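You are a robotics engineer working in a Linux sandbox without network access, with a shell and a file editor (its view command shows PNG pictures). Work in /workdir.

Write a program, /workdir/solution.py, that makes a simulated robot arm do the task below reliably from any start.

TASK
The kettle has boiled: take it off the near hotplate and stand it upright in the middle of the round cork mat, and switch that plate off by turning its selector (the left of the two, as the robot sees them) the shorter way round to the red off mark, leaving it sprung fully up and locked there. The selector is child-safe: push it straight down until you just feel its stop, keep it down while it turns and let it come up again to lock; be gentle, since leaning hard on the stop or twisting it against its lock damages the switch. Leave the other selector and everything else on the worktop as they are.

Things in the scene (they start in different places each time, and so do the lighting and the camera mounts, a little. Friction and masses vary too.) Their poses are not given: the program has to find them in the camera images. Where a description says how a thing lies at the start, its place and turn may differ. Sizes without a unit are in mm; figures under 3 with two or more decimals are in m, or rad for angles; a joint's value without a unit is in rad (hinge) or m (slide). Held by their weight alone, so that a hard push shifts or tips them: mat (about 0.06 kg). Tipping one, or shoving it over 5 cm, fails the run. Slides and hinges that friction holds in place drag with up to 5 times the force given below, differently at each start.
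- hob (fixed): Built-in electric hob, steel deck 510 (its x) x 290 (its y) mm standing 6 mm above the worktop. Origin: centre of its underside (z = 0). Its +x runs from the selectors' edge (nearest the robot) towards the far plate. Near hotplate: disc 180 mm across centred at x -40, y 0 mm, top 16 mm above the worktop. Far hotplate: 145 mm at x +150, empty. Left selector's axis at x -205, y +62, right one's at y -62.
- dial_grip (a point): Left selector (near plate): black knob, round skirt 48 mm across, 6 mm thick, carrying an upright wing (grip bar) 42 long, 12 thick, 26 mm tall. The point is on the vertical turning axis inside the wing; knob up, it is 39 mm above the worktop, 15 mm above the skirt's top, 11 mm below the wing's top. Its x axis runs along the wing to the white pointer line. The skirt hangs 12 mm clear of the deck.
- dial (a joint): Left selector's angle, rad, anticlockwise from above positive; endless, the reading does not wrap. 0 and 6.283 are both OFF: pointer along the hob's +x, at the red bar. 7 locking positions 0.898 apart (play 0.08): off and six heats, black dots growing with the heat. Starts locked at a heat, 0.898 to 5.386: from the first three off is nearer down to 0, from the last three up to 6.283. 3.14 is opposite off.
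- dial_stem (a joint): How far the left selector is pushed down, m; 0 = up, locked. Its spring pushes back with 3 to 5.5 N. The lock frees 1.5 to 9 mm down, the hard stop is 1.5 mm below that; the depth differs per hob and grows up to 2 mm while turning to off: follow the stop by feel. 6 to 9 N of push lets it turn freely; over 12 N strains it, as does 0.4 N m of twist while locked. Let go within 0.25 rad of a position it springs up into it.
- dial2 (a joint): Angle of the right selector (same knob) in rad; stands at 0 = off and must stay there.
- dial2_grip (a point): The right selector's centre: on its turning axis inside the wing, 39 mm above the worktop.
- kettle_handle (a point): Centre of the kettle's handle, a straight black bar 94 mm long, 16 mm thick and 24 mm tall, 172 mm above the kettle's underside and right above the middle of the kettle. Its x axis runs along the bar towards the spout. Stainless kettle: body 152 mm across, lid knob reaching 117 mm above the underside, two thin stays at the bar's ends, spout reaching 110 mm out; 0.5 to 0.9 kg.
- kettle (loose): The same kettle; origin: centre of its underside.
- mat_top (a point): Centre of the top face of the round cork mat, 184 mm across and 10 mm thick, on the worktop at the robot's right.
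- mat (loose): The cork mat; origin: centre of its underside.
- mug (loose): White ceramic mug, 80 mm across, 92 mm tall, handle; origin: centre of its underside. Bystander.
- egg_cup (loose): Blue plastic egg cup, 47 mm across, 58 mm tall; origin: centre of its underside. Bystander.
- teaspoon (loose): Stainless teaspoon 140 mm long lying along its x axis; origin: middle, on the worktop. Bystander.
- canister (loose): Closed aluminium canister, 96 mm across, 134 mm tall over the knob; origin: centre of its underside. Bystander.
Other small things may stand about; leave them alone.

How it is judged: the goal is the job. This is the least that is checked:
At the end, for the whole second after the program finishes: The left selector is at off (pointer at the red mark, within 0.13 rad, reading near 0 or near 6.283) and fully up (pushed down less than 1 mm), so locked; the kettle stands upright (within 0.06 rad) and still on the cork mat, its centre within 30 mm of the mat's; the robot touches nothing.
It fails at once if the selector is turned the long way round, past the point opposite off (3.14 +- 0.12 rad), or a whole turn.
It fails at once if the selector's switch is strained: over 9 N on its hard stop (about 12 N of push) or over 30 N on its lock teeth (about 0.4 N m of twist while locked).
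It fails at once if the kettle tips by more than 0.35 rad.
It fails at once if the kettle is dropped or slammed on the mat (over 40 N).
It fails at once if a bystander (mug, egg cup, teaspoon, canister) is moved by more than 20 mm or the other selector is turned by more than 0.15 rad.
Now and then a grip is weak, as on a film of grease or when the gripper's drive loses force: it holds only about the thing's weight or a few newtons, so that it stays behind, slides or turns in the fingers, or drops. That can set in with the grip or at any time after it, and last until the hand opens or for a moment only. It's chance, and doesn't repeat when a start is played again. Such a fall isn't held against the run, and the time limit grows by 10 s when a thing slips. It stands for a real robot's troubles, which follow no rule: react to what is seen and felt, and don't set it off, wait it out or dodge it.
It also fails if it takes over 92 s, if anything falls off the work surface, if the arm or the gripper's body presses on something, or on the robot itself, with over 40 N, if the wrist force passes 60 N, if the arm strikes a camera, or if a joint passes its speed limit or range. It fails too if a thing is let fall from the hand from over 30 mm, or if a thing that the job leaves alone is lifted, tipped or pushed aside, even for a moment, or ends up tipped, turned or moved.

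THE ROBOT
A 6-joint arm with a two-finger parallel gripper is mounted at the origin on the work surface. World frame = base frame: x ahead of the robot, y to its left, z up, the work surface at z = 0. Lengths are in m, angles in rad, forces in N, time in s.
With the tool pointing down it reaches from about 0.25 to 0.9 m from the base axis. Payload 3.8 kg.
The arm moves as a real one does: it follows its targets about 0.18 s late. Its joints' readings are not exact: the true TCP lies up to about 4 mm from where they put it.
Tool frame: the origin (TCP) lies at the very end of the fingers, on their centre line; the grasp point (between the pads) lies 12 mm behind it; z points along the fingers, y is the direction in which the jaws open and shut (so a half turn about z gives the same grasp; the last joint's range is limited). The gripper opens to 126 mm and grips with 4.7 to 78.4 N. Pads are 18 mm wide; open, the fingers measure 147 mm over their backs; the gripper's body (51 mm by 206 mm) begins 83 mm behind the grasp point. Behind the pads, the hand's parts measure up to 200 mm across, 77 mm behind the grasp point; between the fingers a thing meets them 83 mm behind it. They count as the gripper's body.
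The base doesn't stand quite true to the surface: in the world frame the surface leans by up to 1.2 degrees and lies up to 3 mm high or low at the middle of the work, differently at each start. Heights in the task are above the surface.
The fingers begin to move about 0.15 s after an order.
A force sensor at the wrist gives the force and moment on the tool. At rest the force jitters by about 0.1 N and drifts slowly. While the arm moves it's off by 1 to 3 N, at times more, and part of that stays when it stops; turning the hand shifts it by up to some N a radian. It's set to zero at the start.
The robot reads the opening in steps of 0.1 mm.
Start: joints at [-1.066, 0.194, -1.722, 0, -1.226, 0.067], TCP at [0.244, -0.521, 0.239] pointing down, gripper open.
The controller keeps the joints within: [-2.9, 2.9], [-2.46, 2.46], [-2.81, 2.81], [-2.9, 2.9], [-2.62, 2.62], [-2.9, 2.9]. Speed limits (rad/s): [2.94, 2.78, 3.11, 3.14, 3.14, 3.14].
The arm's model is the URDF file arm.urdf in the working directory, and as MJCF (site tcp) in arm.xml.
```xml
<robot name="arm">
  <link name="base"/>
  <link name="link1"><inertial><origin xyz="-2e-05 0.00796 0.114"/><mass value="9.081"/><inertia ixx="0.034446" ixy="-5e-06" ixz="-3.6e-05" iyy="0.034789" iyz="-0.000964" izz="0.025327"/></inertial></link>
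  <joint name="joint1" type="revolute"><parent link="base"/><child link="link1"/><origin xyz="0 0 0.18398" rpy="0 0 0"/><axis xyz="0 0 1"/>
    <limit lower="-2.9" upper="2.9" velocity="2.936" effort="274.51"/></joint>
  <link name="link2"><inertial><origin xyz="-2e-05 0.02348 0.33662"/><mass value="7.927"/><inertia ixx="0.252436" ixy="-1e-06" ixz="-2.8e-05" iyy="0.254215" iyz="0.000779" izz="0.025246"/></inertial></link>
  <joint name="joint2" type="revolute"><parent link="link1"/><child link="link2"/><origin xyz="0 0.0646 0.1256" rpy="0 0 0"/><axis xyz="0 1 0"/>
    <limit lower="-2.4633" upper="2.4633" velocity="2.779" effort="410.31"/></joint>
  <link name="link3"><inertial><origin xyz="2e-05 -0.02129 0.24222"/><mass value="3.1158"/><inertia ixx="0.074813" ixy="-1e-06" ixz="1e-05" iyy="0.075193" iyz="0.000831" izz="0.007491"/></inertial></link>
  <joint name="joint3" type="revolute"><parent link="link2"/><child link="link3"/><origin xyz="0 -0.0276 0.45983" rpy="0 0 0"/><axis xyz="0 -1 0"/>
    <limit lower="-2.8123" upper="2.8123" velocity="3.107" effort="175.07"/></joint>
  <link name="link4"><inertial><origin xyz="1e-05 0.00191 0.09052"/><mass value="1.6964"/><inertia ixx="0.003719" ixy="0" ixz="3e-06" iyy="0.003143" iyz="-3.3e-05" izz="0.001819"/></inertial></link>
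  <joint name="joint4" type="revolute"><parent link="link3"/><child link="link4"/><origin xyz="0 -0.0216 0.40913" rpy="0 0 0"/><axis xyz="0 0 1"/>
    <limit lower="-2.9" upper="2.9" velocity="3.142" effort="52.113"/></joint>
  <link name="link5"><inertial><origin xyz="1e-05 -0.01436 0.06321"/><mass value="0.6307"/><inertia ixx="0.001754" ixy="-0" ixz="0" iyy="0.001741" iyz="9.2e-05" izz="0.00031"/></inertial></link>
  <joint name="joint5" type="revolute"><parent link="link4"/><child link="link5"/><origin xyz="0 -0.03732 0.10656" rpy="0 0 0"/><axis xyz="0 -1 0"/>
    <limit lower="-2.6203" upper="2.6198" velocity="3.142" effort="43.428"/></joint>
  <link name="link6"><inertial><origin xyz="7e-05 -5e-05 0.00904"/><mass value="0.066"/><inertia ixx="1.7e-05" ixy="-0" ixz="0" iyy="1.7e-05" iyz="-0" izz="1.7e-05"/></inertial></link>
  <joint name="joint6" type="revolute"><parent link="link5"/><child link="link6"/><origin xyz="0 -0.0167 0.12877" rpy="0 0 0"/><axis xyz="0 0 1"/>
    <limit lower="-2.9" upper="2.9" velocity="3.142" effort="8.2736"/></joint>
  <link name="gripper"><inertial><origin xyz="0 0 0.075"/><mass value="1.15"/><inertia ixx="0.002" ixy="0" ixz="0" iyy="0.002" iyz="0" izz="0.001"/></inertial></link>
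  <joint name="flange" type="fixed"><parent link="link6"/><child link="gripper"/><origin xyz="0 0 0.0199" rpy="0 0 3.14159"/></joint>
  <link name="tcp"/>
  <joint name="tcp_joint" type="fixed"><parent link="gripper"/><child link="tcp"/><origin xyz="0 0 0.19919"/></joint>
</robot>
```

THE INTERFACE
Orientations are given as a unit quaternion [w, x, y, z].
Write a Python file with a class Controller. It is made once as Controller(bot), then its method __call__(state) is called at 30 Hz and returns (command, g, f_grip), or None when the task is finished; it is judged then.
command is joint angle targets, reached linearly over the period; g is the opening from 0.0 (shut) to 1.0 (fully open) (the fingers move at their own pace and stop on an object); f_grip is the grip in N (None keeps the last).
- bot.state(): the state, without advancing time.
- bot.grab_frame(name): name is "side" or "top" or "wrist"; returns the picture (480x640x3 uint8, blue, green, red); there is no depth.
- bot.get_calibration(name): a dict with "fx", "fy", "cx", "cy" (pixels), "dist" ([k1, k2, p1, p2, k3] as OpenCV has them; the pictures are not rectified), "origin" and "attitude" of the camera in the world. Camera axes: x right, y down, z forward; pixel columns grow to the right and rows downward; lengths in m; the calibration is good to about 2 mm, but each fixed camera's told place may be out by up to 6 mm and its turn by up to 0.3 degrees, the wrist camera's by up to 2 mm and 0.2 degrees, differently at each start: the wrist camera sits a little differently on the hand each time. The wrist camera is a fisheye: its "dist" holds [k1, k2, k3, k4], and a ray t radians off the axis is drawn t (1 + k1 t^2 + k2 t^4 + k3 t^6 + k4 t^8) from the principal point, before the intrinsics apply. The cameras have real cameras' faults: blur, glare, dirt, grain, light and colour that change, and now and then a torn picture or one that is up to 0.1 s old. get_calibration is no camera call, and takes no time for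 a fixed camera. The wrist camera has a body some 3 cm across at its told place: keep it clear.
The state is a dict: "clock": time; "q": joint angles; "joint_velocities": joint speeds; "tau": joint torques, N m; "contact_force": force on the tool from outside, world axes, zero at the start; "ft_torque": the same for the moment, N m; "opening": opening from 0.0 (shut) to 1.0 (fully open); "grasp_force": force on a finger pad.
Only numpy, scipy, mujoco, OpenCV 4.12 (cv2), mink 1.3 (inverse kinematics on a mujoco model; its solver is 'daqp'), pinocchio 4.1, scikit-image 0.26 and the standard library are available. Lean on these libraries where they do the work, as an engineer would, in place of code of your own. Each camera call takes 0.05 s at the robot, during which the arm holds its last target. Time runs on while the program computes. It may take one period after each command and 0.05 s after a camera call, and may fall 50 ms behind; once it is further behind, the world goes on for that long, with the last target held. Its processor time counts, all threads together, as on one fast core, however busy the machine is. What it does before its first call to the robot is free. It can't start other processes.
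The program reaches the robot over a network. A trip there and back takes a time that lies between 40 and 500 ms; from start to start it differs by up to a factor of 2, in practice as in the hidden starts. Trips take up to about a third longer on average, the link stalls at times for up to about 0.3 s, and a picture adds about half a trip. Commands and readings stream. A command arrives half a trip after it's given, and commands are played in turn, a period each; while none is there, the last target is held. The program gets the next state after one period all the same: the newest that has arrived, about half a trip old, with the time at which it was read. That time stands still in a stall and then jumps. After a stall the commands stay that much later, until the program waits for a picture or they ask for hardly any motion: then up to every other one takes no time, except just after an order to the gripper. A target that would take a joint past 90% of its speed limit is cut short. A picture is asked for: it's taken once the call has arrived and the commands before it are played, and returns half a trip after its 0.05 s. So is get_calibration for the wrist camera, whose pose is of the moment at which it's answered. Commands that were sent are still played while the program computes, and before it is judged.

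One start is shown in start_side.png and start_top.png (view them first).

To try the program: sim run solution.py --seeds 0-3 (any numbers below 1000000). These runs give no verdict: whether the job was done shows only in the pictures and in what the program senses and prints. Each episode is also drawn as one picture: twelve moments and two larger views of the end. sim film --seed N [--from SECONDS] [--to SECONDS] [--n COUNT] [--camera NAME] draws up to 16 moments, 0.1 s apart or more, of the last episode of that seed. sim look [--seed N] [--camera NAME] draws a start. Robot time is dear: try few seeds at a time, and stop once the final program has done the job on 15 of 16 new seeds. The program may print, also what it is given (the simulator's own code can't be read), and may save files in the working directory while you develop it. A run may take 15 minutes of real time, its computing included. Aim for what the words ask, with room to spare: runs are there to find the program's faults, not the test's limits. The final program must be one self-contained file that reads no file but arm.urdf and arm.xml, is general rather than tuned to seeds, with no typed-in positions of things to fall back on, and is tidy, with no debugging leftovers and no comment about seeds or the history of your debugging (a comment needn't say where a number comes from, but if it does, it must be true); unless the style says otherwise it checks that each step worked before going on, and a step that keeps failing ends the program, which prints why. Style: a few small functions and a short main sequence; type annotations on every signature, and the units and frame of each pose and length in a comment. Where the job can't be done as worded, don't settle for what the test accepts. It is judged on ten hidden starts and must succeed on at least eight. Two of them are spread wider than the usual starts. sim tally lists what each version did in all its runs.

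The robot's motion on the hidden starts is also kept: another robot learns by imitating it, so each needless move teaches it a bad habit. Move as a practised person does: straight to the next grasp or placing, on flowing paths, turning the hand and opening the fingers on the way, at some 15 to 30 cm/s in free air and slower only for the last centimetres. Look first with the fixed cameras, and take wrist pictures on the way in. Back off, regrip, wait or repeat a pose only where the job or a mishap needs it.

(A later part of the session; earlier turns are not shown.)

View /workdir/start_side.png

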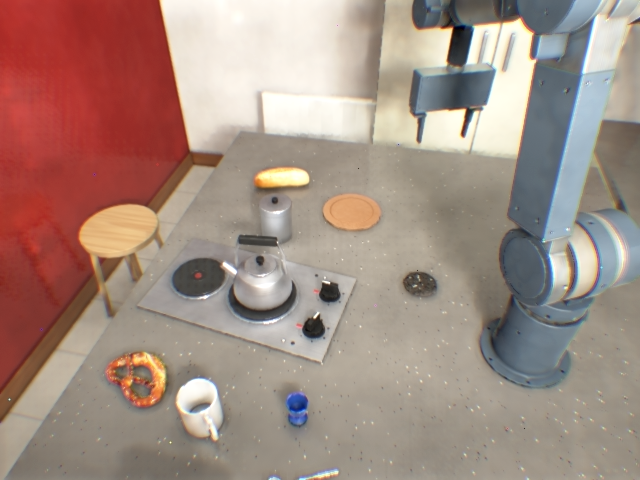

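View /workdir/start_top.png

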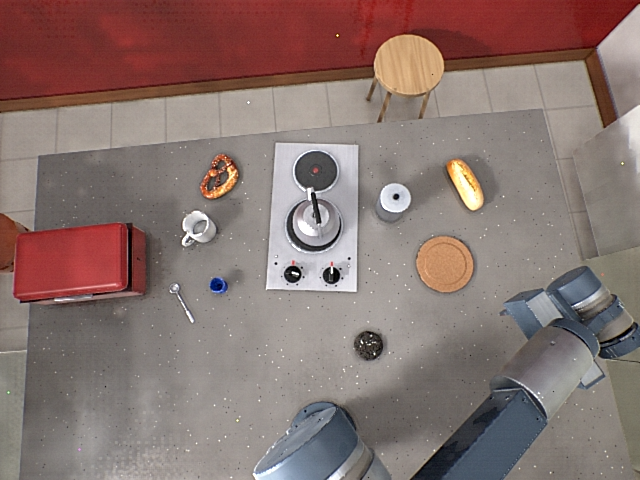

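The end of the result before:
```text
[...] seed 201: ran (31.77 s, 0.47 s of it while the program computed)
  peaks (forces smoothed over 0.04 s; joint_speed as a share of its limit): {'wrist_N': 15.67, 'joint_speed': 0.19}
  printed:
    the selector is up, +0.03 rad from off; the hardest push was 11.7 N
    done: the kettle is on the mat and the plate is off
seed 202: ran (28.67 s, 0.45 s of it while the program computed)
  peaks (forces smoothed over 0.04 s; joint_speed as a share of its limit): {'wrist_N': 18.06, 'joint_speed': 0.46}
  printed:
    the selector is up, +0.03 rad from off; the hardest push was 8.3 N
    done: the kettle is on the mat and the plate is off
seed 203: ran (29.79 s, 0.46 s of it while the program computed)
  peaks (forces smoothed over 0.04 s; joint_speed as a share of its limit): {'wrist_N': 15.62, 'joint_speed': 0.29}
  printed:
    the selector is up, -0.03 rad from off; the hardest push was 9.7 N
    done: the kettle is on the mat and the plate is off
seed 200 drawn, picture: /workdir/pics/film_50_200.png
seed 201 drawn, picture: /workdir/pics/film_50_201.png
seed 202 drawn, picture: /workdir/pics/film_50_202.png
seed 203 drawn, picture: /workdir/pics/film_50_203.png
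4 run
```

```bash
cd /workdir && sed -n 300,412p solution.py; cat devtail.py pl.py summ.py
```

View /workdir/pics/film_50_201.png

```text
        self.sense(self.bot.state())
        self.camera = replace(told, origin=(told.origin - self.pose[:3]) @ self.axes, axes=self.axes.T @ told.axes)
        shift = refine([shade(self.camera)], FINGERTIPS, np.zeros(4), "xyz", (4, 2, 2))[:3]
        if np.abs(shift).max() < 0.004:
            self.camera.origin -= shift

    def snap(self) -> View:
        """A wrist picture, placed in the world, with NaN where the hand is in the way."""
        image = self.bot.grab_frame("wrist")[:CLEAR_ROWS].astype(np.float32)
        self.sense(self.bot.state())
        for side in (1, -1):
            finger = self.camera.project((FINGER + [0, self.gap / 2, 0]) * [1, side, 1])
            cv2.fillConvexPoly(image, cv2.convexHull(np.int32(finger)), (np.nan,) * 3)
        return replace(self.camera, image=image, origin=self.pose[:3] + self.axes @ self.camera.origin,
                       axes=self.axes @ self.camera.axes)

    def look(self) -> Generator[None, None, View]:
        """A wrist picture once the arm has caught up with its target."""
        yield from self.wait(0.25)
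        return self.snap()

    def wait(self, seconds: float, until: Callable[[], bool] = lambda: False) -> Steps:
        """Hold the targets for some seconds, or until the condition holds."""
        for _ in range(round(seconds / PERIOD)):
            if until():
                return
            yield

    def path(self, *legs: tuple[Array, float], blend: float = 0.55) -> Array:
        """One pose a period along straight legs of (end pose, speed in m/s), blended over blend seconds."""
        corners = np.array([self.target] + [end for end, _ in legs])
        spans = [max(np.linalg.norm(leg[:3]) / speed, abs(leg[3]) / SPIN, 1e-3)
                 for leg, (_, speed) in zip(np.diff(corners, axis=0), legs)]
        times = np.r_[0, np.cumsum(spans)]
        window = np.hanning(round(blend / PERIOD) + 2)[1:-1]
        ticks = np.arange(2 - len(window), times[-1] / PERIOD + len(window)) * PERIOD
        return np.stack([np.convolve(np.interp(ticks, times, axis), window / window.sum(), "valid")
                         for axis in corners.T], axis=1)

    def move(self, *legs: tuple[Array, float], blend: float = 0.55, until: Callable[[], bool] = lambda: False) -> Steps:
        """Follow a path, or brake as soon as until() holds."""
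        step = np.zeros(4)
        for pose in self.path(*legs, blend=blend):
            if until():
                for share in np.linspace(1, 0, 10):
                    self.target = self.target + share * step
                    yield
                return
            step, self.target = pose - self.target, pose
            yield

    def sink(self, speed: float) -> None:
        """Lower the target by one period at speed (m/s), but not blindly while the link stalls."""
        if not self.backlog:
            self.target = self.target - UP * speed * PERIOD

    def creep(self, speed: float, floor: float, felt: Callable[[], bool]) -> Generator[None, None, bool]:
        """Sink at speed (m/s) until felt(); False if the TCP gets down to the height floor (m) first."""
        while not felt():
            if self.target[2] < floor:
                return False
            self.sink(speed)
            yield
        return True


# ---------------------------------------------------------------- survey

@dataclass
class Scene:
    """World poses; dial is on the worktop under the left selector, with the hob's yaw, which is off."""
    handle: Array
    mat: Array
    dial: Array
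    setting: float  # rad from off to the pointer, the shorter way
    canister: Array | None

    def correct(self, handle: Array) -> None:
        """Shift the other things by the fixed cameras' error, given the handle's pose as seen from close by."""
        error = np.clip(handle - self.handle, -0.018, 0.018) * [1, 1, 0, 0]
        self.mat, self.dial = self.mat + error, self.dial + error
        if self.canister is not None:
            self.canister = self.canister + error


def read_scene(views: list[View]) -> tuple[Scene, float]:
    """Everything in the top and side views, first made to agree on where the hob is; and the worst match."""
    ahead = np.array([0.6, 0, 0])  # m, middle of the region searched, which spans the arm's reach
    hob, hob_match = search([shade(views[0])], HOB, ahead, 0.35, np.arange(-0.9, 0.91, 0.05), 0.005)
    hobs = [refine([view], HOB, search([view], HOB, hob[:3], 0.04, hob[3:], 0.003)[0], "xya")
            for view in map(shade, views)]
    hob = np.r_[np.mean(hobs, axis=0)[:3], hobs[0][3]]
    views = [replace(view, origin=view.origin + (hob - own)[:3]) for view, own in zip(views, hobs)]
    dark, warm = [shade(view) for view in views], [warmth(view) for view in views]
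    handle, handle_match = search(dark, HANDLE, place(hob, [-0.040, 0, PLATE_TOP + HANDLE_HEIGHT]), 0.05,
                                  np.arange(-np.pi / 2, np.pi / 2, 0.08), 0.003)
    # The mat and the canister are sought on the worktop to the right of the hob.
    mat, mat_match = search(warm, MAT, place(hob, [-0.15, -0.35, 0]), 0.35, [0], 0.005)
    canister, canister_match = search(dark, CANISTER_KNOB, place(hob, [0, -0.38, 0]), 0.22, [0], 0.003)
    dial = np.r_[place(hob, DIAL), hob[3]]
    pointer, _ = search([shade(views[0], 1)], POINTER, dial[:3], 0.004, hob[3] + NOTCH * np.arange(1, 7), 0.001)
    scene = Scene(refine(dark, HANDLE, handle, "xya"), refine(warm, MAT, mat, "xy"), dial,
                  wrap(pointer[3] - hob[3]), canister if canister_match > 0.6 else None)
    return scene, min(hob_match, handle_match, mat_match)


def survey(bot: Any) -> Scene:
    """Look with the fixed cameras until the scene is clear."""
    for needed in MATCHES:
        scene, match = read_scene([make_view(bot.grab_frame(name), bot.get_calibration(name))
                                   for name in ("top", "side")])
        if match > needed:
            return scene

# ---- development logging
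import pickle, os, time
_LOG,_PICS,_EV=[],[],[]
np.set_printoptions(precision=4,suppress=True,linewidth=200)
_s,_r=search,refine
def _name(shape):
    for n in 'HOB MARKS POINTER HANDLE MAT CANISTER_KNOB FINGERTIPS'.split():
        if globals()[n][0] is shape[0]: return n
def search(views,shape,*a):
    r=_s(views,shape,*a); _EV.append((len(_LOG),'search',_name(shape),r)); return r
def refine(views,shape,*a):
    r=_r(views,shape,*a); _EV.append((len(_LOG),'refine',_name(shape),r)); return r
_look=Robot.snap
def _l(self):
    v=_look(self); _PICS.append((len(_LOG),dict(v.__dict__),self.pose.copy())); return v
Robot.snap=_l
_rs=read_scene
def read_scene(views):
    _PICS.extend((0,dict(v.__dict__),None) for v in views); return _rs(views)
_C=Controller
class Controller(_C):
    def __call__(self,state):
        try: out=super().__call__(state)
        except Exception:
            import traceback; traceback.print_exc(); print(traceback.format_exc()); out=None
        g=self.steps; tags=[]; push=None
        while g is not None and g.gi_frame is not None:
            tags.append(g.gi_code.co_name); push=g.gi_frame.f_locals.get('push') or push; g=g.gi_yieldfrom
        r=self.robot
        _LOG.append(dict(r.state,tag='/'.join(tags[2:]) or '/'.join(tags[1:]),cmd=r.target.copy(),p=r.pose.copy(),load=push.load() if push else 0.,backlog=r.backlog))
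        if out is None:
            n='%d_%d'%(time.time()%1e5,abs(_PICS[0][1]['origin'][0])*1e6%1000)
            pickle.dump((_LOG,_PICS,_EV),open(f'/workdir/log/{n}.pkl','wb')); print('log',n)
        return out
import pickle,sys,numpy as np
np.set_printoptions(precision=2,suppress=True,linewidth=200,floatmode='fixed')
L,P,E=pickle.load(open(f'log/{sys.argv[1]}.pkl','rb')); step=int(sys.argv[2]); tags=sys.argv[3:]
for i,l in enumerate(L):
    if (not tags or any(t in l['tag'] for t in tags)) and i%step==0: print('%.2f'%l['clock'],l['tag'],l['cmd']*[1e3,1e3,1e3,1],(l['p']-l['cmd'])*[1e3,1e3,1e3,1],l['contact_force'],l['ft_torque'],'%.1f %.1f L%.1f b%d'%(l['opening']*126,l['grasp_force'],l['load'],l['backlog']))
import pickle,sys,re,numpy as np,cv2
from solution import *
np.set_printoptions(precision=1,suppress=True,linewidth=200)
txt=open(sys.argv[1]).read()
for seed,n in re.findall(r'seed (\d+): .*?log (\d+_\d+)',txt,re.S):
    L,P,E=pickle.load(open(f'log/{n}.pkl','rb'))
    T=lambda t:[l for l in L if t in l['tag']]
    F=lambda ls:np.array([l['contact_force'] for l in ls])
    print('== seed',seed,n,'t=%.1f'%L[-1]['clock'],'stalls',sum(l['backlog']>0 for l in L))
    print('  matches',' '.join('%s %.2f'%(e[2][:4],e[3][1]) for e in E if e[1]=='search'))
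    sd=T('set_kettle_down')
    if sd:
        i=max(i for i,l in enumerate(L) if 'set_kettle_down' in l['tag']); c=T('carry'); W=np.median(F(c)[-30:,2])
        print('  kettle W %.1f peak %.1f landing err %.1f creep %.1fs top %.0f mingrip %.0f liftpeak %.1f'%(W,F(L[i-10:i+25])[:,2].max()-W,L[i]['p'][2]*1e3-169,len(T('set_kettle_down/creep'))/30,max(l['cmd'][2] for l in c)*1e3-159,min(l['grasp_force'] for l in c[3:]),F(c)[:,2].max()),end=' ')
        ins=[p for p in P if p[0] and ('carry' in L[p[0]]['tag'] or 'carry' in L[p[0]-1]['tag'])]
        old,new=(slopes(shade(View(**p[1])).image) for p in ins[-2:]); old,new=(f/(np.linalg.norm(f,axis=2,keepdims=True)+.02) for f in (old,new))
        _,m,_,pk=cv2.minMaxLoc(cv2.matchTemplate(new[195:276,268:372],old[205:266,278:362],cv2.TM_CCORR_NORMED)); print('inhand %.2f'%m,pk)
    pd=[l for l in L if l['tag']=='push_dial']; td=T('turn_dial')
    mk=[e for e in E if e[1]=='refine' and e[2]=='MARKS']; pt=[e for e in E if e[1]=='refine' and e[2]=='POINTER']
    if pd and td:
        ld=np.array([l['load'] for l in td]); i=max(i for i,l in enumerate(L) if 'turn_dial' in l['tag']); z0=np.mean(F(L[mk[0][0]-3:mk[0][0]+6])[:,2]); z1=np.mean(F(L[-4:])[:,2])
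        print('  dial touch-vis %.1f depth %.1f follow %.2f seek %.1fs turn %.1fs load max %.1f min %.1f after %.1f push max %.1f lat %.1f Mz %.2f gap %.1f zero %.1f %.1f'%((pd[0]['p'][2]-mk[0][3][2]-.024)*1e3,(pd[0]['p'][2]-td[0]['p'][2])*1e3,(td[8]['p'][2]-td[-1]['p'][2])*1e3,len(pd)/30,len(td)/30,ld.max(),ld.min(),max(l['load'] for l in T('ease_off')),F(pd+td+L[i:i+25])[:,2].max()-z0,np.linalg.norm(F(td)[:,:2]-F(L[mk[0][0]:mk[0][0]+1])[:,:2],axis=1).max(),max(abs(l['ft_torque'][2]-pd[0]['ft_torque'][2]) for l in pd+td),max(l['opening'] for l in td)*126,z0,z1))
        lv=T('leave_dial'); top=pd[0]['p'][2]; print('  ease %.1fs'%(len(T('ease_off'))/30),'rise',' '.join('%.1f:%.1f/%.0f'%((l['p'][2]-top)*1e3,l['contact_force'][2]-z0,l['opening']*126) for l in lv[::2] if l['p'][2]<top+.008))
    print('  settings',['%.3f'%wrap(b[3][3]-a[3][3]) for a,b in zip(mk,pt)],'dial diff',(mk[-1][3]-mk[0][3])*1e3 if mk else '','q6 %.2f'%max(abs(l['q'][5]) for l in L))
```

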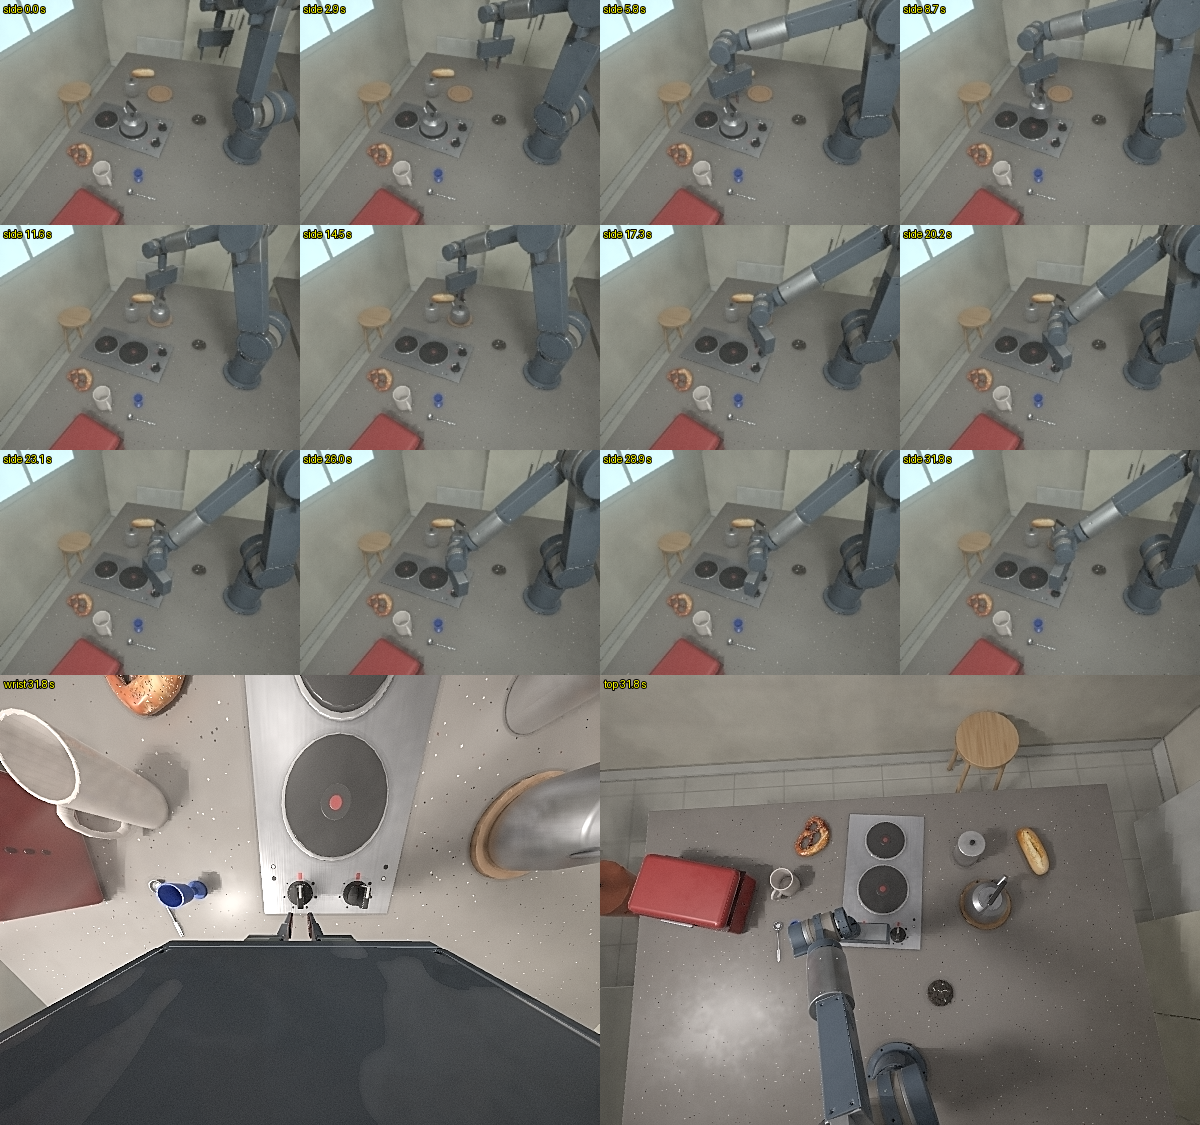

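```bash
cd /workdir && cat solution.py devtail.py > dev.py; sim run dev.py --seeds 201 > out.txt; cat out.txt; python summ.py out.txt; n=$(grep -o 'log [0-9_]*' out.txt | cut -d' ' -f2); python pl.py $n 3 sight_dial touch_skirt push_dial turn_dial ease_off leave_dial
```

```text
seed 201: ran (31.67 s, 0.48 s of it while the program computed)
  peaks (forces smoothed over 0.04 s; joint_speed as a share of its limit): {'wrist_N': 15.66, 'joint_speed': 0.19}
  printed:
    the selector is up, +0.03 rad from off; the hardest push was 10.5 N
    done: the kettle is on the mat and the plate is off
    log 19955_940
seed 201 drawn, picture: /workdir/pics/film_51_201.png
1 run
== seed 201 19955_940 t=30.2 stalls 18
  matches HOB 0.79 HOB 0.75 HOB 0.62 HAND 0.70 MAT 0.78 CANI 0.79 POIN 0.80 HAND 0.80 MARK 0.82 POIN 0.91 MARK 0.77 POIN 0.86
  kettle W -4.4 peak 19.0 landing err -5.4 creep 3.7s top 57 mingrip 55 liftpeak 2.1 inhand 0.00 (0, 0)
  dial touch-vis 0.7 depth 7.0 follow 0.05 seek 5.1s turn 2.9s load max 4.4 min -0.1 after 5.4 push max 10.4 lat 5.7 Mz 0.03 gap 12.1 zero 0.2 0.6
  ease 0.8s rise -6.7:4.9/12 -6.3:4.6/12 -6.0:4.4/12 -5.6:4.2/12 -5.2:4.4/12 -4.9:4.4/12 -4.9:3.6/15 -4.6:3.9/21 -3.5:2.8/23 -1.3:1.7/24 1.7:-0.6/24 7.2:-0.9/24
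  settings ['0.843', '0.027'] dial diff [ 0.7 -0.1  1.6 -3. ] q6 0.83
17.19 sight_dial/look/wait [452.42  71.16  75.00   0.79] [ 15.65 -54.38  33.64  -0.19] [-0.05  0.46  0.11] [0.02 0.01 0.00] 70.1 0.0 L0.0 b0
17.29 sight_dial/look/wait [452.42  71.16  75.00   0.79] [ 10.74 -32.57  22.54  -0.11] [-0.79  0.85  0.34] [ 0.05  0.02 -0.01] 70.1 0.0 L0.0 b0
17.39 sight_dial/look/wait [452.42  71.16  75.00   0.79] [  6.44 -15.47  13.54  -0.06] [-1.93  1.46 -0.52] [0.06 0.02 0.00] 70.1 0.0 L0.0 b0
17.93 touch_skirt/move [452.63  71.35  74.76   0.79] [ 0.35 -0.85  0.85 -0.00] [ 0.07 -0.16  0.51] [ 0.00  0.02 -0.01] 69.9 0.0 L0.0 b0
18.02 touch_skirt/move [454.20  72.79  72.94   0.79] [-1.44 -2.17  2.41 -0.00] [ 0.29 -0.27  0.03] [-0.00  0.01 -0.01] 69.9 0.0 L0.0 b0
18.12 touch_skirt/move [458.23  76.49  68.06   0.79] [-5.64 -5.47  7.12 -0.00] [0.13 0.17 0.54] [ 0.00 -0.00 -0.01] 69.9 0.0 L0.0 b0
18.23 touch_skirt/move [463.64  81.46  60.10   0.79] [-11.12 -10.25  14.98  -0.00] [-0.08  0.01  0.17] [ 0.01 -0.00  0.01] 69.7 0.0 L0.0 b0
18.32 touch_skirt/move [467.86  85.34  50.48   0.79] [-15.33 -13.84  23.98  -0.00] [ 0.08 -0.43  0.57] [ 0.01 -0.00  0.00] 54.5 0.0 L0.0 b0
18.42 touch_skirt/move [469.62  86.96  40.77   0.79] [-17.27 -14.57  31.14  -0.00] [-0.22 -0.39  0.66] [-0.01 -0.00  0.01] 34.7 0.0 L0.0 b0
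18.52 touch_skirt/move [469.90  87.21  32.58   0.79] [-16.52 -12.42  33.96  -0.00] [-0.55 -0.60  0.28] [-0.03  0.06  0.01] 23.5 0.0 L0.0 b0
18.62 touch_skirt/move [469.90  87.22  27.47   0.79] [-9.63 -7.31 32.29 -0.00] [ 0.39 -0.43  1.05] [ 0.02 -0.01 -0.01] 22.2 0.0 L0.0 b0
18.73 touch_skirt/move [469.90  87.22  25.52   0.79] [-3.70 -2.94 25.89  0.00] [0.19 0.84 0.55] [ 0.03 -0.04 -0.00] 22.1 0.0 L0.0 b0
18.82 touch_skirt/move [469.90  87.22  25.24   0.79] [-1.47 -0.79 16.60  0.00] [0.33 0.10 0.66] [ 0.02 -0.02 -0.01] 22.1 0.0 L0.0 b0
18.92 touch_skirt/creep [469.90  87.22  24.97   0.79] [-0.34 -0.08  9.65  0.00] [-0.18 -0.27 -0.20] [0.00 0.01 0.01] 22.1 0.0 L0.0 b0
19.02 touch_skirt/creep [469.90  87.22  24.57   0.79] [1.06 0.33 4.82 0.00] [0.13 0.18 0.17] [ 0.02 -0.01  0.00] 22.1 0.0 L0.0 b0
19.12 touch_skirt/creep [469.90  87.22  24.17   0.79] [1.91 0.55 3.18 0.00] [-0.33 -0.06 -0.12] [ 0.00 -0.00  0.01] 22.1 0.0 L0.0 b0
19.23 touch_skirt/creep [469.90  87.22  23.77   0.79] [2.47 0.71 3.16 0.00] [-0.76 -0.58  0.18] [ 0.01 -0.01  0.01] 22.1 0.0 L0.0 b0
19.32 touch_skirt/creep [469.90  87.22  23.37   0.79] [2.55 0.73 3.32 0.00] [-0.01 -0.02  0.14] [-0.00 -0.01 -0.00] 22.1 0.0 L0.0 b0
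19.42 touch_skirt/creep [469.90  87.22  22.97   0.79] [1.43 0.42 2.75 0.00] [0.03 0.09 0.55] [ 0.01 -0.00  0.00] 22.1 0.0 L0.0 b0
19.52 touch_skirt/creep [469.90  87.22  22.57   0.79] [0.59 0.20 2.20 0.00] [0.47 0.13 0.28] [ 0.01  0.01 -0.01] 22.1 0.0 L0.0 b0
19.62 touch_skirt/creep [469.90  87.22  22.17   0.79] [0.31 0.12 1.91 0.00] [0.32 0.08 0.01] [ 0.00  0.01 -0.00] 22.1 0.0 L0.0 b0
19.73 touch_skirt/creep [469.90  87.22  21.77   0.79] [0.23 0.10 1.82 0.00] [-0.19 -0.15  0.20] [ 0.01 -0.01  0.00] 22.1 0.0 L0.0 b0
19.82 push_dial [469.90  87.22  21.56   0.79] [0.25 0.11 1.70 0.00] [-0.27  0.31  3.52] [0.09 0.13 0.01] 22.1 1.5 L0.6 b0
19.92 push_dial [469.90  87.22  21.48   0.79] [0.26 0.11 1.47 0.00] [-0.53  0.69  3.72] [ 0.07  0.22 -0.02] 22.1 1.6 L0.6 b0
20.02 push_dial [469.90  87.22  21.36   0.79] [0.28 0.12 1.16 0.00] [-1.36  0.70  3.46] [ 0.08  0.30 -0.00] 22.1 1.6 L0.4 b0
20.12 push_dial [469.90  87.22  21.24   0.79] [0.24 0.10 0.73 0.00] [-0.32  0.44  3.57] [ 0.21  0.01 -0.00] 22.1 1.7 L0.4 b0
20.23 push_dial [469.90  87.22  21.12   0.79] [0.06 0.05 0.51 0.00] [-0.15  0.40  3.51] [ 0.12  0.05 -0.01] 14.4 1.7 L0.2 b0
20.32 push_dial [469.90  87.22  21.12   0.79] [0.56 0.02 0.47 0.00] [ 2.99 -3.14  4.04] [-0.71 -0.64 -0.02] 11.9 7.3 L0.9 b0
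20.43 push_dial [469.90  87.22  21.00   0.79] [0.55 0.02 0.51 0.00] [ 3.63 -2.88  3.78] [-0.67 -0.76 -0.00] 11.9 7.3 L0.5 b0
20.52 push_dial [469.90  87.22  20.88   0.79] [0.53 0.02 0.54 0.00] [ 4.38 -2.52  3.86] [-0.62 -0.93  0.01] 11.9 7.4 L0.4 b0
20.62 push_dial [469.90  87.22  20.76   0.79] [0.51 0.01 0.58 0.00] [ 4.96 -2.67  4.05] [-0.59 -1.10  0.00] 11.9 7.4 L0.5 b0
20.72 push_dial [469.90  87.22  20.64   0.79] [0.51 0.01 0.66 0.00] [ 5.54 -2.54  4.00] [-0.56 -1.17  0.00] 11.9 7.5 L0.4 b0
20.82 push_dial [469.90  87.22  20.52   0.79] [0.53 0.02 0.71 0.00] [ 4.96 -2.51  3.87] [-0.60 -1.00 -0.01] 11.9 7.4 L0.2 b0
20.93 push_dial [469.90  87.22  20.40   0.79] [0.53 0.02 0.71 0.00] [ 4.75 -2.75  3.72] [-0.58 -1.00 -0.00] 11.9 7.4 L-0.1 b0
21.02 push_dial [469.90  87.22  20.28   0.79] [0.51 0.01 0.73 0.00] [ 5.70 -2.59  3.54] [-0.53 -1.19 -0.01] 11.9 7.5 L-0.0 b0
21.12 push_dial [469.90  87.22  20.16   0.79] [0.54 0.02 0.72 0.00] [ 4.14 -2.94  3.33] [-0.59 -0.92  0.00] 11.9 7.4 L-0.2 b0
21.23 push_dial [469.90  87.22  20.04   0.79] [0.52 0.02 0.74 0.00] [ 4.95 -2.82  3.61] [-0.54 -1.13  0.00] 11.9 7.4 L-0.0 b0
21.32 push_dial [469.90  87.22  19.92   0.79] [0.55 0.02 0.72 0.00] [ 3.64 -2.83  3.61] [-0.59 -0.86 -0.01] 11.9 7.3 L0.1 b0
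21.43 push_dial [469.90  87.22  19.80   0.79] [0.54 0.02 0.74 0.00] [ 4.65 -2.57  3.81] [-0.55 -1.02  0.00] 11.9 7.4 L0.1 b0
21.52 push_dial [469.90  87.22  19.68   0.79] [0.52 0.02 0.77 0.00] [ 5.00 -2.64  3.90] [-0.51 -1.14 -0.00] 11.9 7.5 L0.1 b0
21.62 push_dial [469.90  87.22  19.56   0.79] [0.55 0.03 0.75 0.00] [ 4.15 -2.83  3.79] [-0.55 -0.91  0.01] 11.9 7.4 L0.2 b0
21.73 push_dial [469.90  87.22  19.44   0.79] [0.53 0.02 0.78 0.00] [ 5.18 -2.76  3.79] [-0.49 -1.12 -0.01] 11.9 7.5 L0.2 b0
21.82 push_dial [469.90  87.22  19.32   0.79] [0.56 0.03 0.76 0.00] [ 3.84 -2.76  4.24] [-0.56 -0.80 -0.01] 11.9 7.3 L0.2 b0
21.93 push_dial [469.90  87.22  19.20   0.79] [0.54 0.02 0.78 0.00] [ 4.55 -2.36  4.12] [-0.51 -1.03 -0.01] 11.9 7.4 L0.2 b0
22.02 push_dial [469.90  87.22  19.08   0.79] [0.57 0.03 0.77 0.00] [ 3.84 -2.49  3.79] [-0.55 -0.82 -0.01] 11.9 7.4 L0.0 b0
22.12 push_dial [469.90  87.22  18.96   0.79] [0.56 0.03 0.79 0.00] [ 4.24 -2.46  4.05] [-0.51 -0.95 -0.00] 11.9 7.4 L0.1 b0
22.23 push_dial [469.90  87.22  18.84   0.79] [0.57 0.03 0.81 0.00] [ 3.82 -2.68  4.36] [-0.51 -0.86 -0.01] 11.9 7.4 L0.2 b0
22.32 push_dial [469.90  87.22  18.72   0.79] [0.52 0.02 0.58 0.00] [ 5.49 -2.01  4.19] [-0.40 -1.25  0.01] 11.9 7.5 L0.1 b0
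22.43 push_dial [469.90  87.22  18.60   0.79] [0.52 0.02 0.57 0.00] [ 5.36 -2.00  4.45] [-0.39 -1.26 -0.01] 11.9 7.5 L0.2 b0
22.52 push_dial [469.90  87.22  18.48   0.79] [0.52 0.02 0.59 0.00] [ 5.36 -2.05  4.41] [-0.39 -1.23 -0.01] 11.9 7.5 L0.2 b0
22.62 push_dial [469.90  87.22  18.36   0.79] [0.52 0.02 0.60 0.00] [ 5.24 -1.83  4.37] [-0.39 -1.21  0.00] 11.9 7.5 L0.2 b0
22.73 push_dial [469.90  87.22  18.24   0.79] [0.53 0.02 0.61 0.00] [ 5.06 -2.14  4.31] [-0.37 -1.18  0.01] 11.9 7.5 L0.2 b0
22.82 push_dial [469.90  87.22  18.12   0.79] [0.53 0.02 0.61 0.00] [ 4.80 -1.94  4.41] [-0.39 -1.18  0.01] 11.9 7.5 L0.1 b0
22.93 push_dial [469.90  87.22  18.00   0.79] [0.53 0.02 0.62 0.00] [ 4.96 -1.75  4.59] [-0.38 -1.15  0.00] 11.9 7.5 L0.1 b0
23.02 push_dial [469.90  87.22  17.88   0.79] [0.54 0.03 0.64 0.00] [ 5.11 -1.99  4.42] [-0.37 -1.11  0.01] 11.9 7.5 L0.1 b0
23.12 push_dial [469.90  87.22  17.76   0.79] [0.54 0.03 0.65 0.00] [ 5.16 -1.93  4.79] [-0.38 -1.12  0.01] 11.9 7.5 L0.2 b0
23.23 push_dial [469.90  87.22  17.64   0.79] [0.54 0.03 0.65 0.00] [ 4.65 -1.57  4.42] [-0.37 -1.07  0.00] 11.9 7.5 L0.2 b0
23.32 push_dial [469.90  87.22  17.52   0.79] [0.55 0.03 0.66 0.00] [ 4.68 -1.80  4.54] [-0.38 -1.05 -0.01] 11.9 7.5 L0.1 b0
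23.43 push_dial [469.90  87.22  17.40   0.79] [0.55 0.03 0.67 0.00] [ 4.63 -1.34  4.51] [-0.37 -1.04 -0.01] 11.9 7.5 L0.1 b0
23.52 push_dial [469.90  87.22  17.28   0.79] [0.55 0.03 0.68 0.00] [ 4.82 -1.50  4.87] [-0.36 -1.04 -0.01] 11.9 7.5 L0.2 b0
23.62 push_dial [469.90  87.22  17.16   0.79] [0.55 0.03 0.69 0.00] [ 5.01 -1.54  4.67] [-0.34 -1.05 -0.01] 11.9 7.5 L0.0 b0
23.72 push_dial [469.90  87.22  17.04   0.79] [0.55 0.03 0.71 0.00] [ 4.97 -1.83  4.58] [-0.34 -1.05 -0.00] 11.9 7.5 L0.0 b0
23.82 push_dial [469.90  87.22  16.92   0.79] [0.56 0.03 0.71 0.00] [ 4.90 -1.35  4.64] [-0.34 -1.05  0.00] 11.9 7.5 L0.1 b0
23.93 push_dial [469.90  87.22  16.80   0.79] [0.56 0.03 0.72 0.00] [ 4.64 -1.38  4.64] [-0.33 -1.07 -0.01] 11.9 7.5 L-0.0 b0
24.02 push_dial [469.90  87.22  16.68   0.79] [0.53 0.02 0.64 0.00] [ 5.56 -1.15  4.35] [-0.25 -1.34  0.01] 11.9 7.6 L-0.2 b0
24.12 push_dial [469.90  87.22  16.56   0.79] [0.52 0.02 0.58 0.00] [ 5.98 -0.87  4.20] [-0.24 -1.41 -0.01] 11.9 7.6 L-0.3 b0
24.23 push_dial [469.90  87.22  16.44   0.79] [0.52 0.03 0.60 0.00] [ 5.92 -0.95  4.30] [-0.23 -1.37 -0.00] 11.9 7.6 L-0.3 b0
24.32 push_dial [469.90  87.22  16.32   0.79] [0.52 0.03 0.61 0.00] [ 5.88 -0.89  4.48] [-0.22 -1.35  0.00] 11.9 7.6 L-0.3 b0
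24.42 push_dial [469.90  87.22  16.20   0.79] [0.52 0.03 0.62 0.00] [ 5.78 -0.81  4.42] [-0.23 -1.34 -0.01] 11.9 7.6 L-0.2 b0
24.52 push_dial [469.90  87.22  16.08   0.79] [0.53 0.03 0.63 0.00] [ 5.53 -1.25  4.73] [-0.23 -1.32  0.00] 11.9 7.6 L-0.1 b0
24.62 push_dial [469.90  87.22  15.96   0.79] [0.53 0.03 0.66 0.00] [ 5.65 -1.14  5.38] [-0.23 -1.26  0.00] 11.9 7.7 L0.5 b0
24.73 push_dial [469.90  87.22  15.96   0.79] [0.53 0.03 0.58 0.00] [ 5.36 -1.16  6.33] [-0.26 -1.22 -0.01] 11.9 7.8 L1.3 b0
24.82 push_dial [469.90  87.22  15.96   0.79] [0.53 0.03 0.51 0.00] [ 5.10 -1.20  7.52] [-0.29 -1.18 -0.01] 11.9 7.9 L2.3 b0
24.93 turn_dial [469.90  87.22  15.96   0.79] [0.54 0.03 0.43 0.01] [ 4.73 -1.30  8.53] [-0.31 -1.13  0.02] 11.9 8.0 L3.1 b0
25.02 turn_dial [469.90  87.22  15.96   0.77] [0.54 0.03 0.37 0.02] [ 4.75 -1.57  9.07] [-0.31 -1.10  0.01] 11.9 8.0 L3.9 b0
25.12 turn_dial [469.90  87.22  15.96   0.75] [0.55 0.03 0.35 0.05] [ 4.58 -1.65  9.04] [-0.33 -1.09 -0.01] 11.9 8.0 L4.2 b0
25.23 turn_dial [469.90  87.22  15.96   0.72] [0.54 0.03 0.35 0.07] [ 4.50 -1.43  9.42] [-0.31 -1.09  0.00] 11.9 8.1 L4.4 b0
25.32 turn_dial [469.90  87.22  15.96   0.69] [0.55 0.03 0.35 0.10] [ 4.53 -1.42  9.16] [-0.32 -1.09 -0.00] 11.9 8.1 L4.3 b0
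25.43 turn_dial [469.90  87.22  15.96   0.65] [0.54 0.03 0.35 0.12] [ 4.23 -1.51  9.18] [-0.27 -1.08 -0.00] 11.9 8.1 L4.4 b0
25.52 turn_dial [469.90  87.22  15.96   0.61] [0.54 0.03 0.35 0.14] [ 4.58 -1.74  8.89] [-0.23 -1.07 -0.00] 11.9 8.1 L3.9 b0
25.62 turn_dial [469.90  87.22  15.96   0.58] [0.54 0.03 0.35 0.15] [ 4.74 -1.25  8.70] [-0.17 -1.06 -0.01] 11.9 8.1 L3.9 b0
25.73 turn_dial [469.90  87.22  15.96   0.54] [0.53 0.03 0.34 0.16] [ 4.61 -0.78  8.17] [-0.11 -1.05 -0.00] 11.9 8.1 L3.6 b0
25.82 turn_dial [469.90  87.22  15.96   0.50] [0.53 0.03 0.34 0.16] [ 4.44 -0.47  8.92] [-0.04 -1.03  0.01] 11.9 8.1 L3.6 b0
25.93 turn_dial [469.90  87.22  15.96   0.46] [0.52 0.04 0.34 0.16] [ 3.93 -0.42  7.69] [ 0.06 -1.01  0.00] 11.9 8.0 L2.8 b0
26.02 turn_dial [469.90  87.22  15.96   0.42] [0.52 0.04 0.33 0.17] [3.84 0.16 7.21] [ 0.14 -1.01  0.01] 11.9 8.0 L2.5 b0
26.12 turn_dial [469.90  87.22  15.96   0.38] [0.51 0.04 0.33 0.17] [4.17 0.33 7.81] [ 0.20 -0.97  0.00] 11.9 7.9 L2.9 b0
26.23 turn_dial [469.90  87.22  15.96   0.34] [0.51 0.04 0.32 0.17] [4.12 1.47 6.59] [ 0.28 -0.96 -0.00] 11.9 7.9 L2.1 b0
26.32 turn_dial [469.90  87.22  15.96   0.29] [0.50 0.05 0.32 0.17] [4.11 1.35 6.60] [ 0.38 -0.92  0.01] 11.9 7.8 L2.0 b0
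26.42 turn_dial [469.90  87.22  15.96   0.25] [0.50 0.05 0.32 0.17] [3.99 1.41 6.92] [ 0.43 -0.90  0.00] 11.9 7.9 L1.6 b0
26.52 turn_dial [469.90  87.22  15.96   0.21] [0.49 0.05 0.31 0.17] [4.43 1.87 5.85] [ 0.51 -0.89  0.00] 11.9 7.8 L1.3 b0
26.62 turn_dial [469.90  87.22  15.91   0.17] [0.49 0.05 0.36 0.18] [3.48 1.83 6.02] [ 0.59 -0.88  0.01] 11.9 7.7 L1.0 b0
26.72 turn_dial [469.90  87.22  15.86   0.13] [0.48 0.05 0.41 0.18] [4.16 2.27 6.17] [ 0.65 -0.85 -0.00] 11.9 7.6 L1.1 b0
26.82 turn_dial [469.90  87.22  15.84   0.09] [0.48 0.05 0.43 0.17] [4.20 2.03 5.31] [ 0.71 -0.85 -0.00] 11.9 7.5 L0.9 b0
26.92 turn_dial [469.90  87.22  15.79   0.05] [0.48 0.05 0.47 0.18] [4.19 3.08 5.46] [ 0.73 -0.84 -0.00] 11.9 7.5 L0.6 b0
27.02 turn_dial [469.90  87.22  15.74   0.01] [0.48 0.06 0.52 0.17] [4.26 3.10 5.61] [ 0.79 -0.83  0.01] 11.9 7.3 L0.5 b0
27.12 turn_dial [469.90  87.22  15.69  -0.02] [0.48 0.06 0.57 0.16] [4.28 3.63 5.22] [ 0.81 -0.83 -0.00] 11.9 7.3 L0.4 b0
27.23 turn_dial [469.90  87.22  15.64  -0.05] [0.48 0.06 0.62 0.15] [4.00 3.12 5.36] [ 0.84 -0.83  0.00] 11.9 7.0 L0.4 b0
27.32 turn_dial [469.90  87.22  15.59  -0.08] [0.47 0.06 0.67 0.14] [3.99 3.45 5.72] [ 0.82 -0.84  0.00] 11.9 7.5 L0.8 b0
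27.43 turn_dial [469.90  87.22  15.54  -0.10] [0.48 0.06 0.72 0.12] [3.72 3.30 5.03] [ 0.84 -0.84 -0.00] 11.9 7.4 L0.3 b0
27.52 turn_dial [469.90  87.22  15.49  -0.10] [0.48 0.06 0.77 0.09] [3.74 3.56 5.13] [ 0.84 -0.85  0.01] 12.1 7.3 L0.2 b0
27.62 turn_dial [469.90  87.22  15.44  -0.10] [0.48 0.06 0.82 0.06] [3.79 3.62 4.98] [ 0.83 -0.85  0.00] 12.1 7.2 L0.3 b0
27.73 turn_dial [469.90  87.22  15.39  -0.10] [0.48 0.06 0.87 0.03] [3.73 3.33 5.64] [ 0.88 -0.86  0.01] 12.1 7.3 L0.1 b0
27.82 ease_off/move [469.90  87.22  16.65  -0.10] [ 0.51  0.07 -0.40  0.01] [3.14 3.12 6.15] [ 0.83 -0.71  0.01] 12.1 7.2 L0.8 b0
27.93 ease_off/move [469.90  87.22  20.23  -0.10] [ 0.48  0.06 -4.31  0.00] [3.22 3.96 9.44] [ 0.97 -0.70  0.02] 12.1 7.8 L3.4 b0
28.02 ease_off [469.90  87.22  20.77  -0.10] [ 0.45  0.06 -4.93  0.00] [ 3.70  4.54 10.28] [ 1.03 -0.83  0.00] 12.1 8.0 L5.2 b0
28.12 ease_off [469.90  87.22  21.37  -0.10] [ 0.45  0.06 -5.53  0.00] [ 3.66  4.61 10.34] [ 1.02 -0.84  0.01] 12.1 8.0 L5.3 b0
28.23 ease_off [469.90  87.22  21.97  -0.10] [ 0.45  0.06 -6.13  0.00] [ 3.76  4.51 10.41] [ 1.02 -0.83  0.00] 12.1 8.0 L5.3 b0
28.32 ease_off [469.90  87.22  22.57  -0.10] [ 0.45  0.06 -6.73  0.00] [ 3.70  4.65 10.18] [ 1.02 -0.83  0.01] 12.1 8.0 L5.3 b0
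28.42 ease_off [469.90  87.22  23.17  -0.10] [ 0.46  0.06 -7.30  0.00] [3.83 4.11 9.34] [ 1.00 -0.86 -0.00] 12.1 7.8 L5.1 b0
28.52 ease_off [469.90  87.22  23.77  -0.10] [ 0.43  0.04 -7.31  0.00] [5.56 3.95 5.32] [ 0.93 -1.25  0.00] 12.1 7.4 L0.7 b0
28.62 leave_dial [469.90  87.22  23.85  -0.10] [ 0.40  0.04 -6.79  0.00] [6.13 3.72 4.80] [ 0.91 -1.40 -0.00] 12.1 7.3 L0.1 b0
28.73 leave_dial [469.90  87.22  24.90  -0.10] [ 0.38  0.03 -7.28  0.00] [6.30 4.16 4.49] [ 0.91 -1.48  0.01] 12.1 7.3 L-0.1 b0
28.82 leave_dial [469.90  87.22  29.23  -0.10] [  0.36   0.02 -11.06   0.00] [7.40 3.88 4.53] [ 0.89 -1.57  0.01] 12.1 7.3 L-0.2 b0
28.93 leave_dial [469.56  87.25  38.23  -0.10] [  0.68  -0.02 -19.60   0.00] [7.16 4.03 4.65] [ 0.90 -1.62  0.00] 12.1 7.2 L0.0 b0
29.02 leave_dial [467.12  87.51  50.04  -0.10] [  0.47  -1.03 -31.23   0.00] [ 0.22 -1.99  4.10] [-0.46 -0.07 -0.01] 21.4 1.9 L-0.2 b0
29.12 leave_dial [461.08  88.14  60.94  -0.10] [  6.13  -1.76 -40.10   0.00] [ 0.93 -1.70  2.98] [-0.34 -0.23 -0.03] 23.6 1.5 L-0.8 b0
29.22 leave_dial [453.27  88.95  68.40  -0.10] [ 13.18  -2.76 -43.36   0.00] [-0.24  0.16 -0.39] [-0.01  0.01  0.01] 24.0 0.0 L-2.4 b0
29.32 leave_dial [447.50  89.56  72.25  -0.10] [ 17.25  -3.83 -38.46  -0.00] [-0.32 -0.24  0.10] [ 0.02 -0.01 -0.01] 24.0 0.0 L-1.7 b0
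29.43 leave_dial [445.31  89.79  73.57  -0.10] [ 18.35  -3.67 -27.99  -0.00] [-0.85 -0.33  0.04] [-0.01 -0.00  0.03] 24.0 0.0 L0.7 b0
29.52 leave_dial [445.04  89.81  73.74  -0.10] [ 18.76  -1.56 -14.26  -0.00] [ 1.09 -0.37  0.65] [-0.02 -0.03 -0.01] 24.0 0.0 L3.5 b0
29.62 sight_dial/look/wait [445.04  89.81  73.74  -0.10] [15.01  0.27 -4.05  0.00] [0.86 0.47 1.37] [ 0.01 -0.04  0.00] 24.0 0.0 L6.9 b0
29.72 sight_dial/look/wait [445.04  89.81  73.74  -0.10] [ 7.51  0.43 -0.60  0.00] [-0.97  0.79  0.88] [0.00 0.04 0.01] 24.0 0.0 L7.5 b0
```

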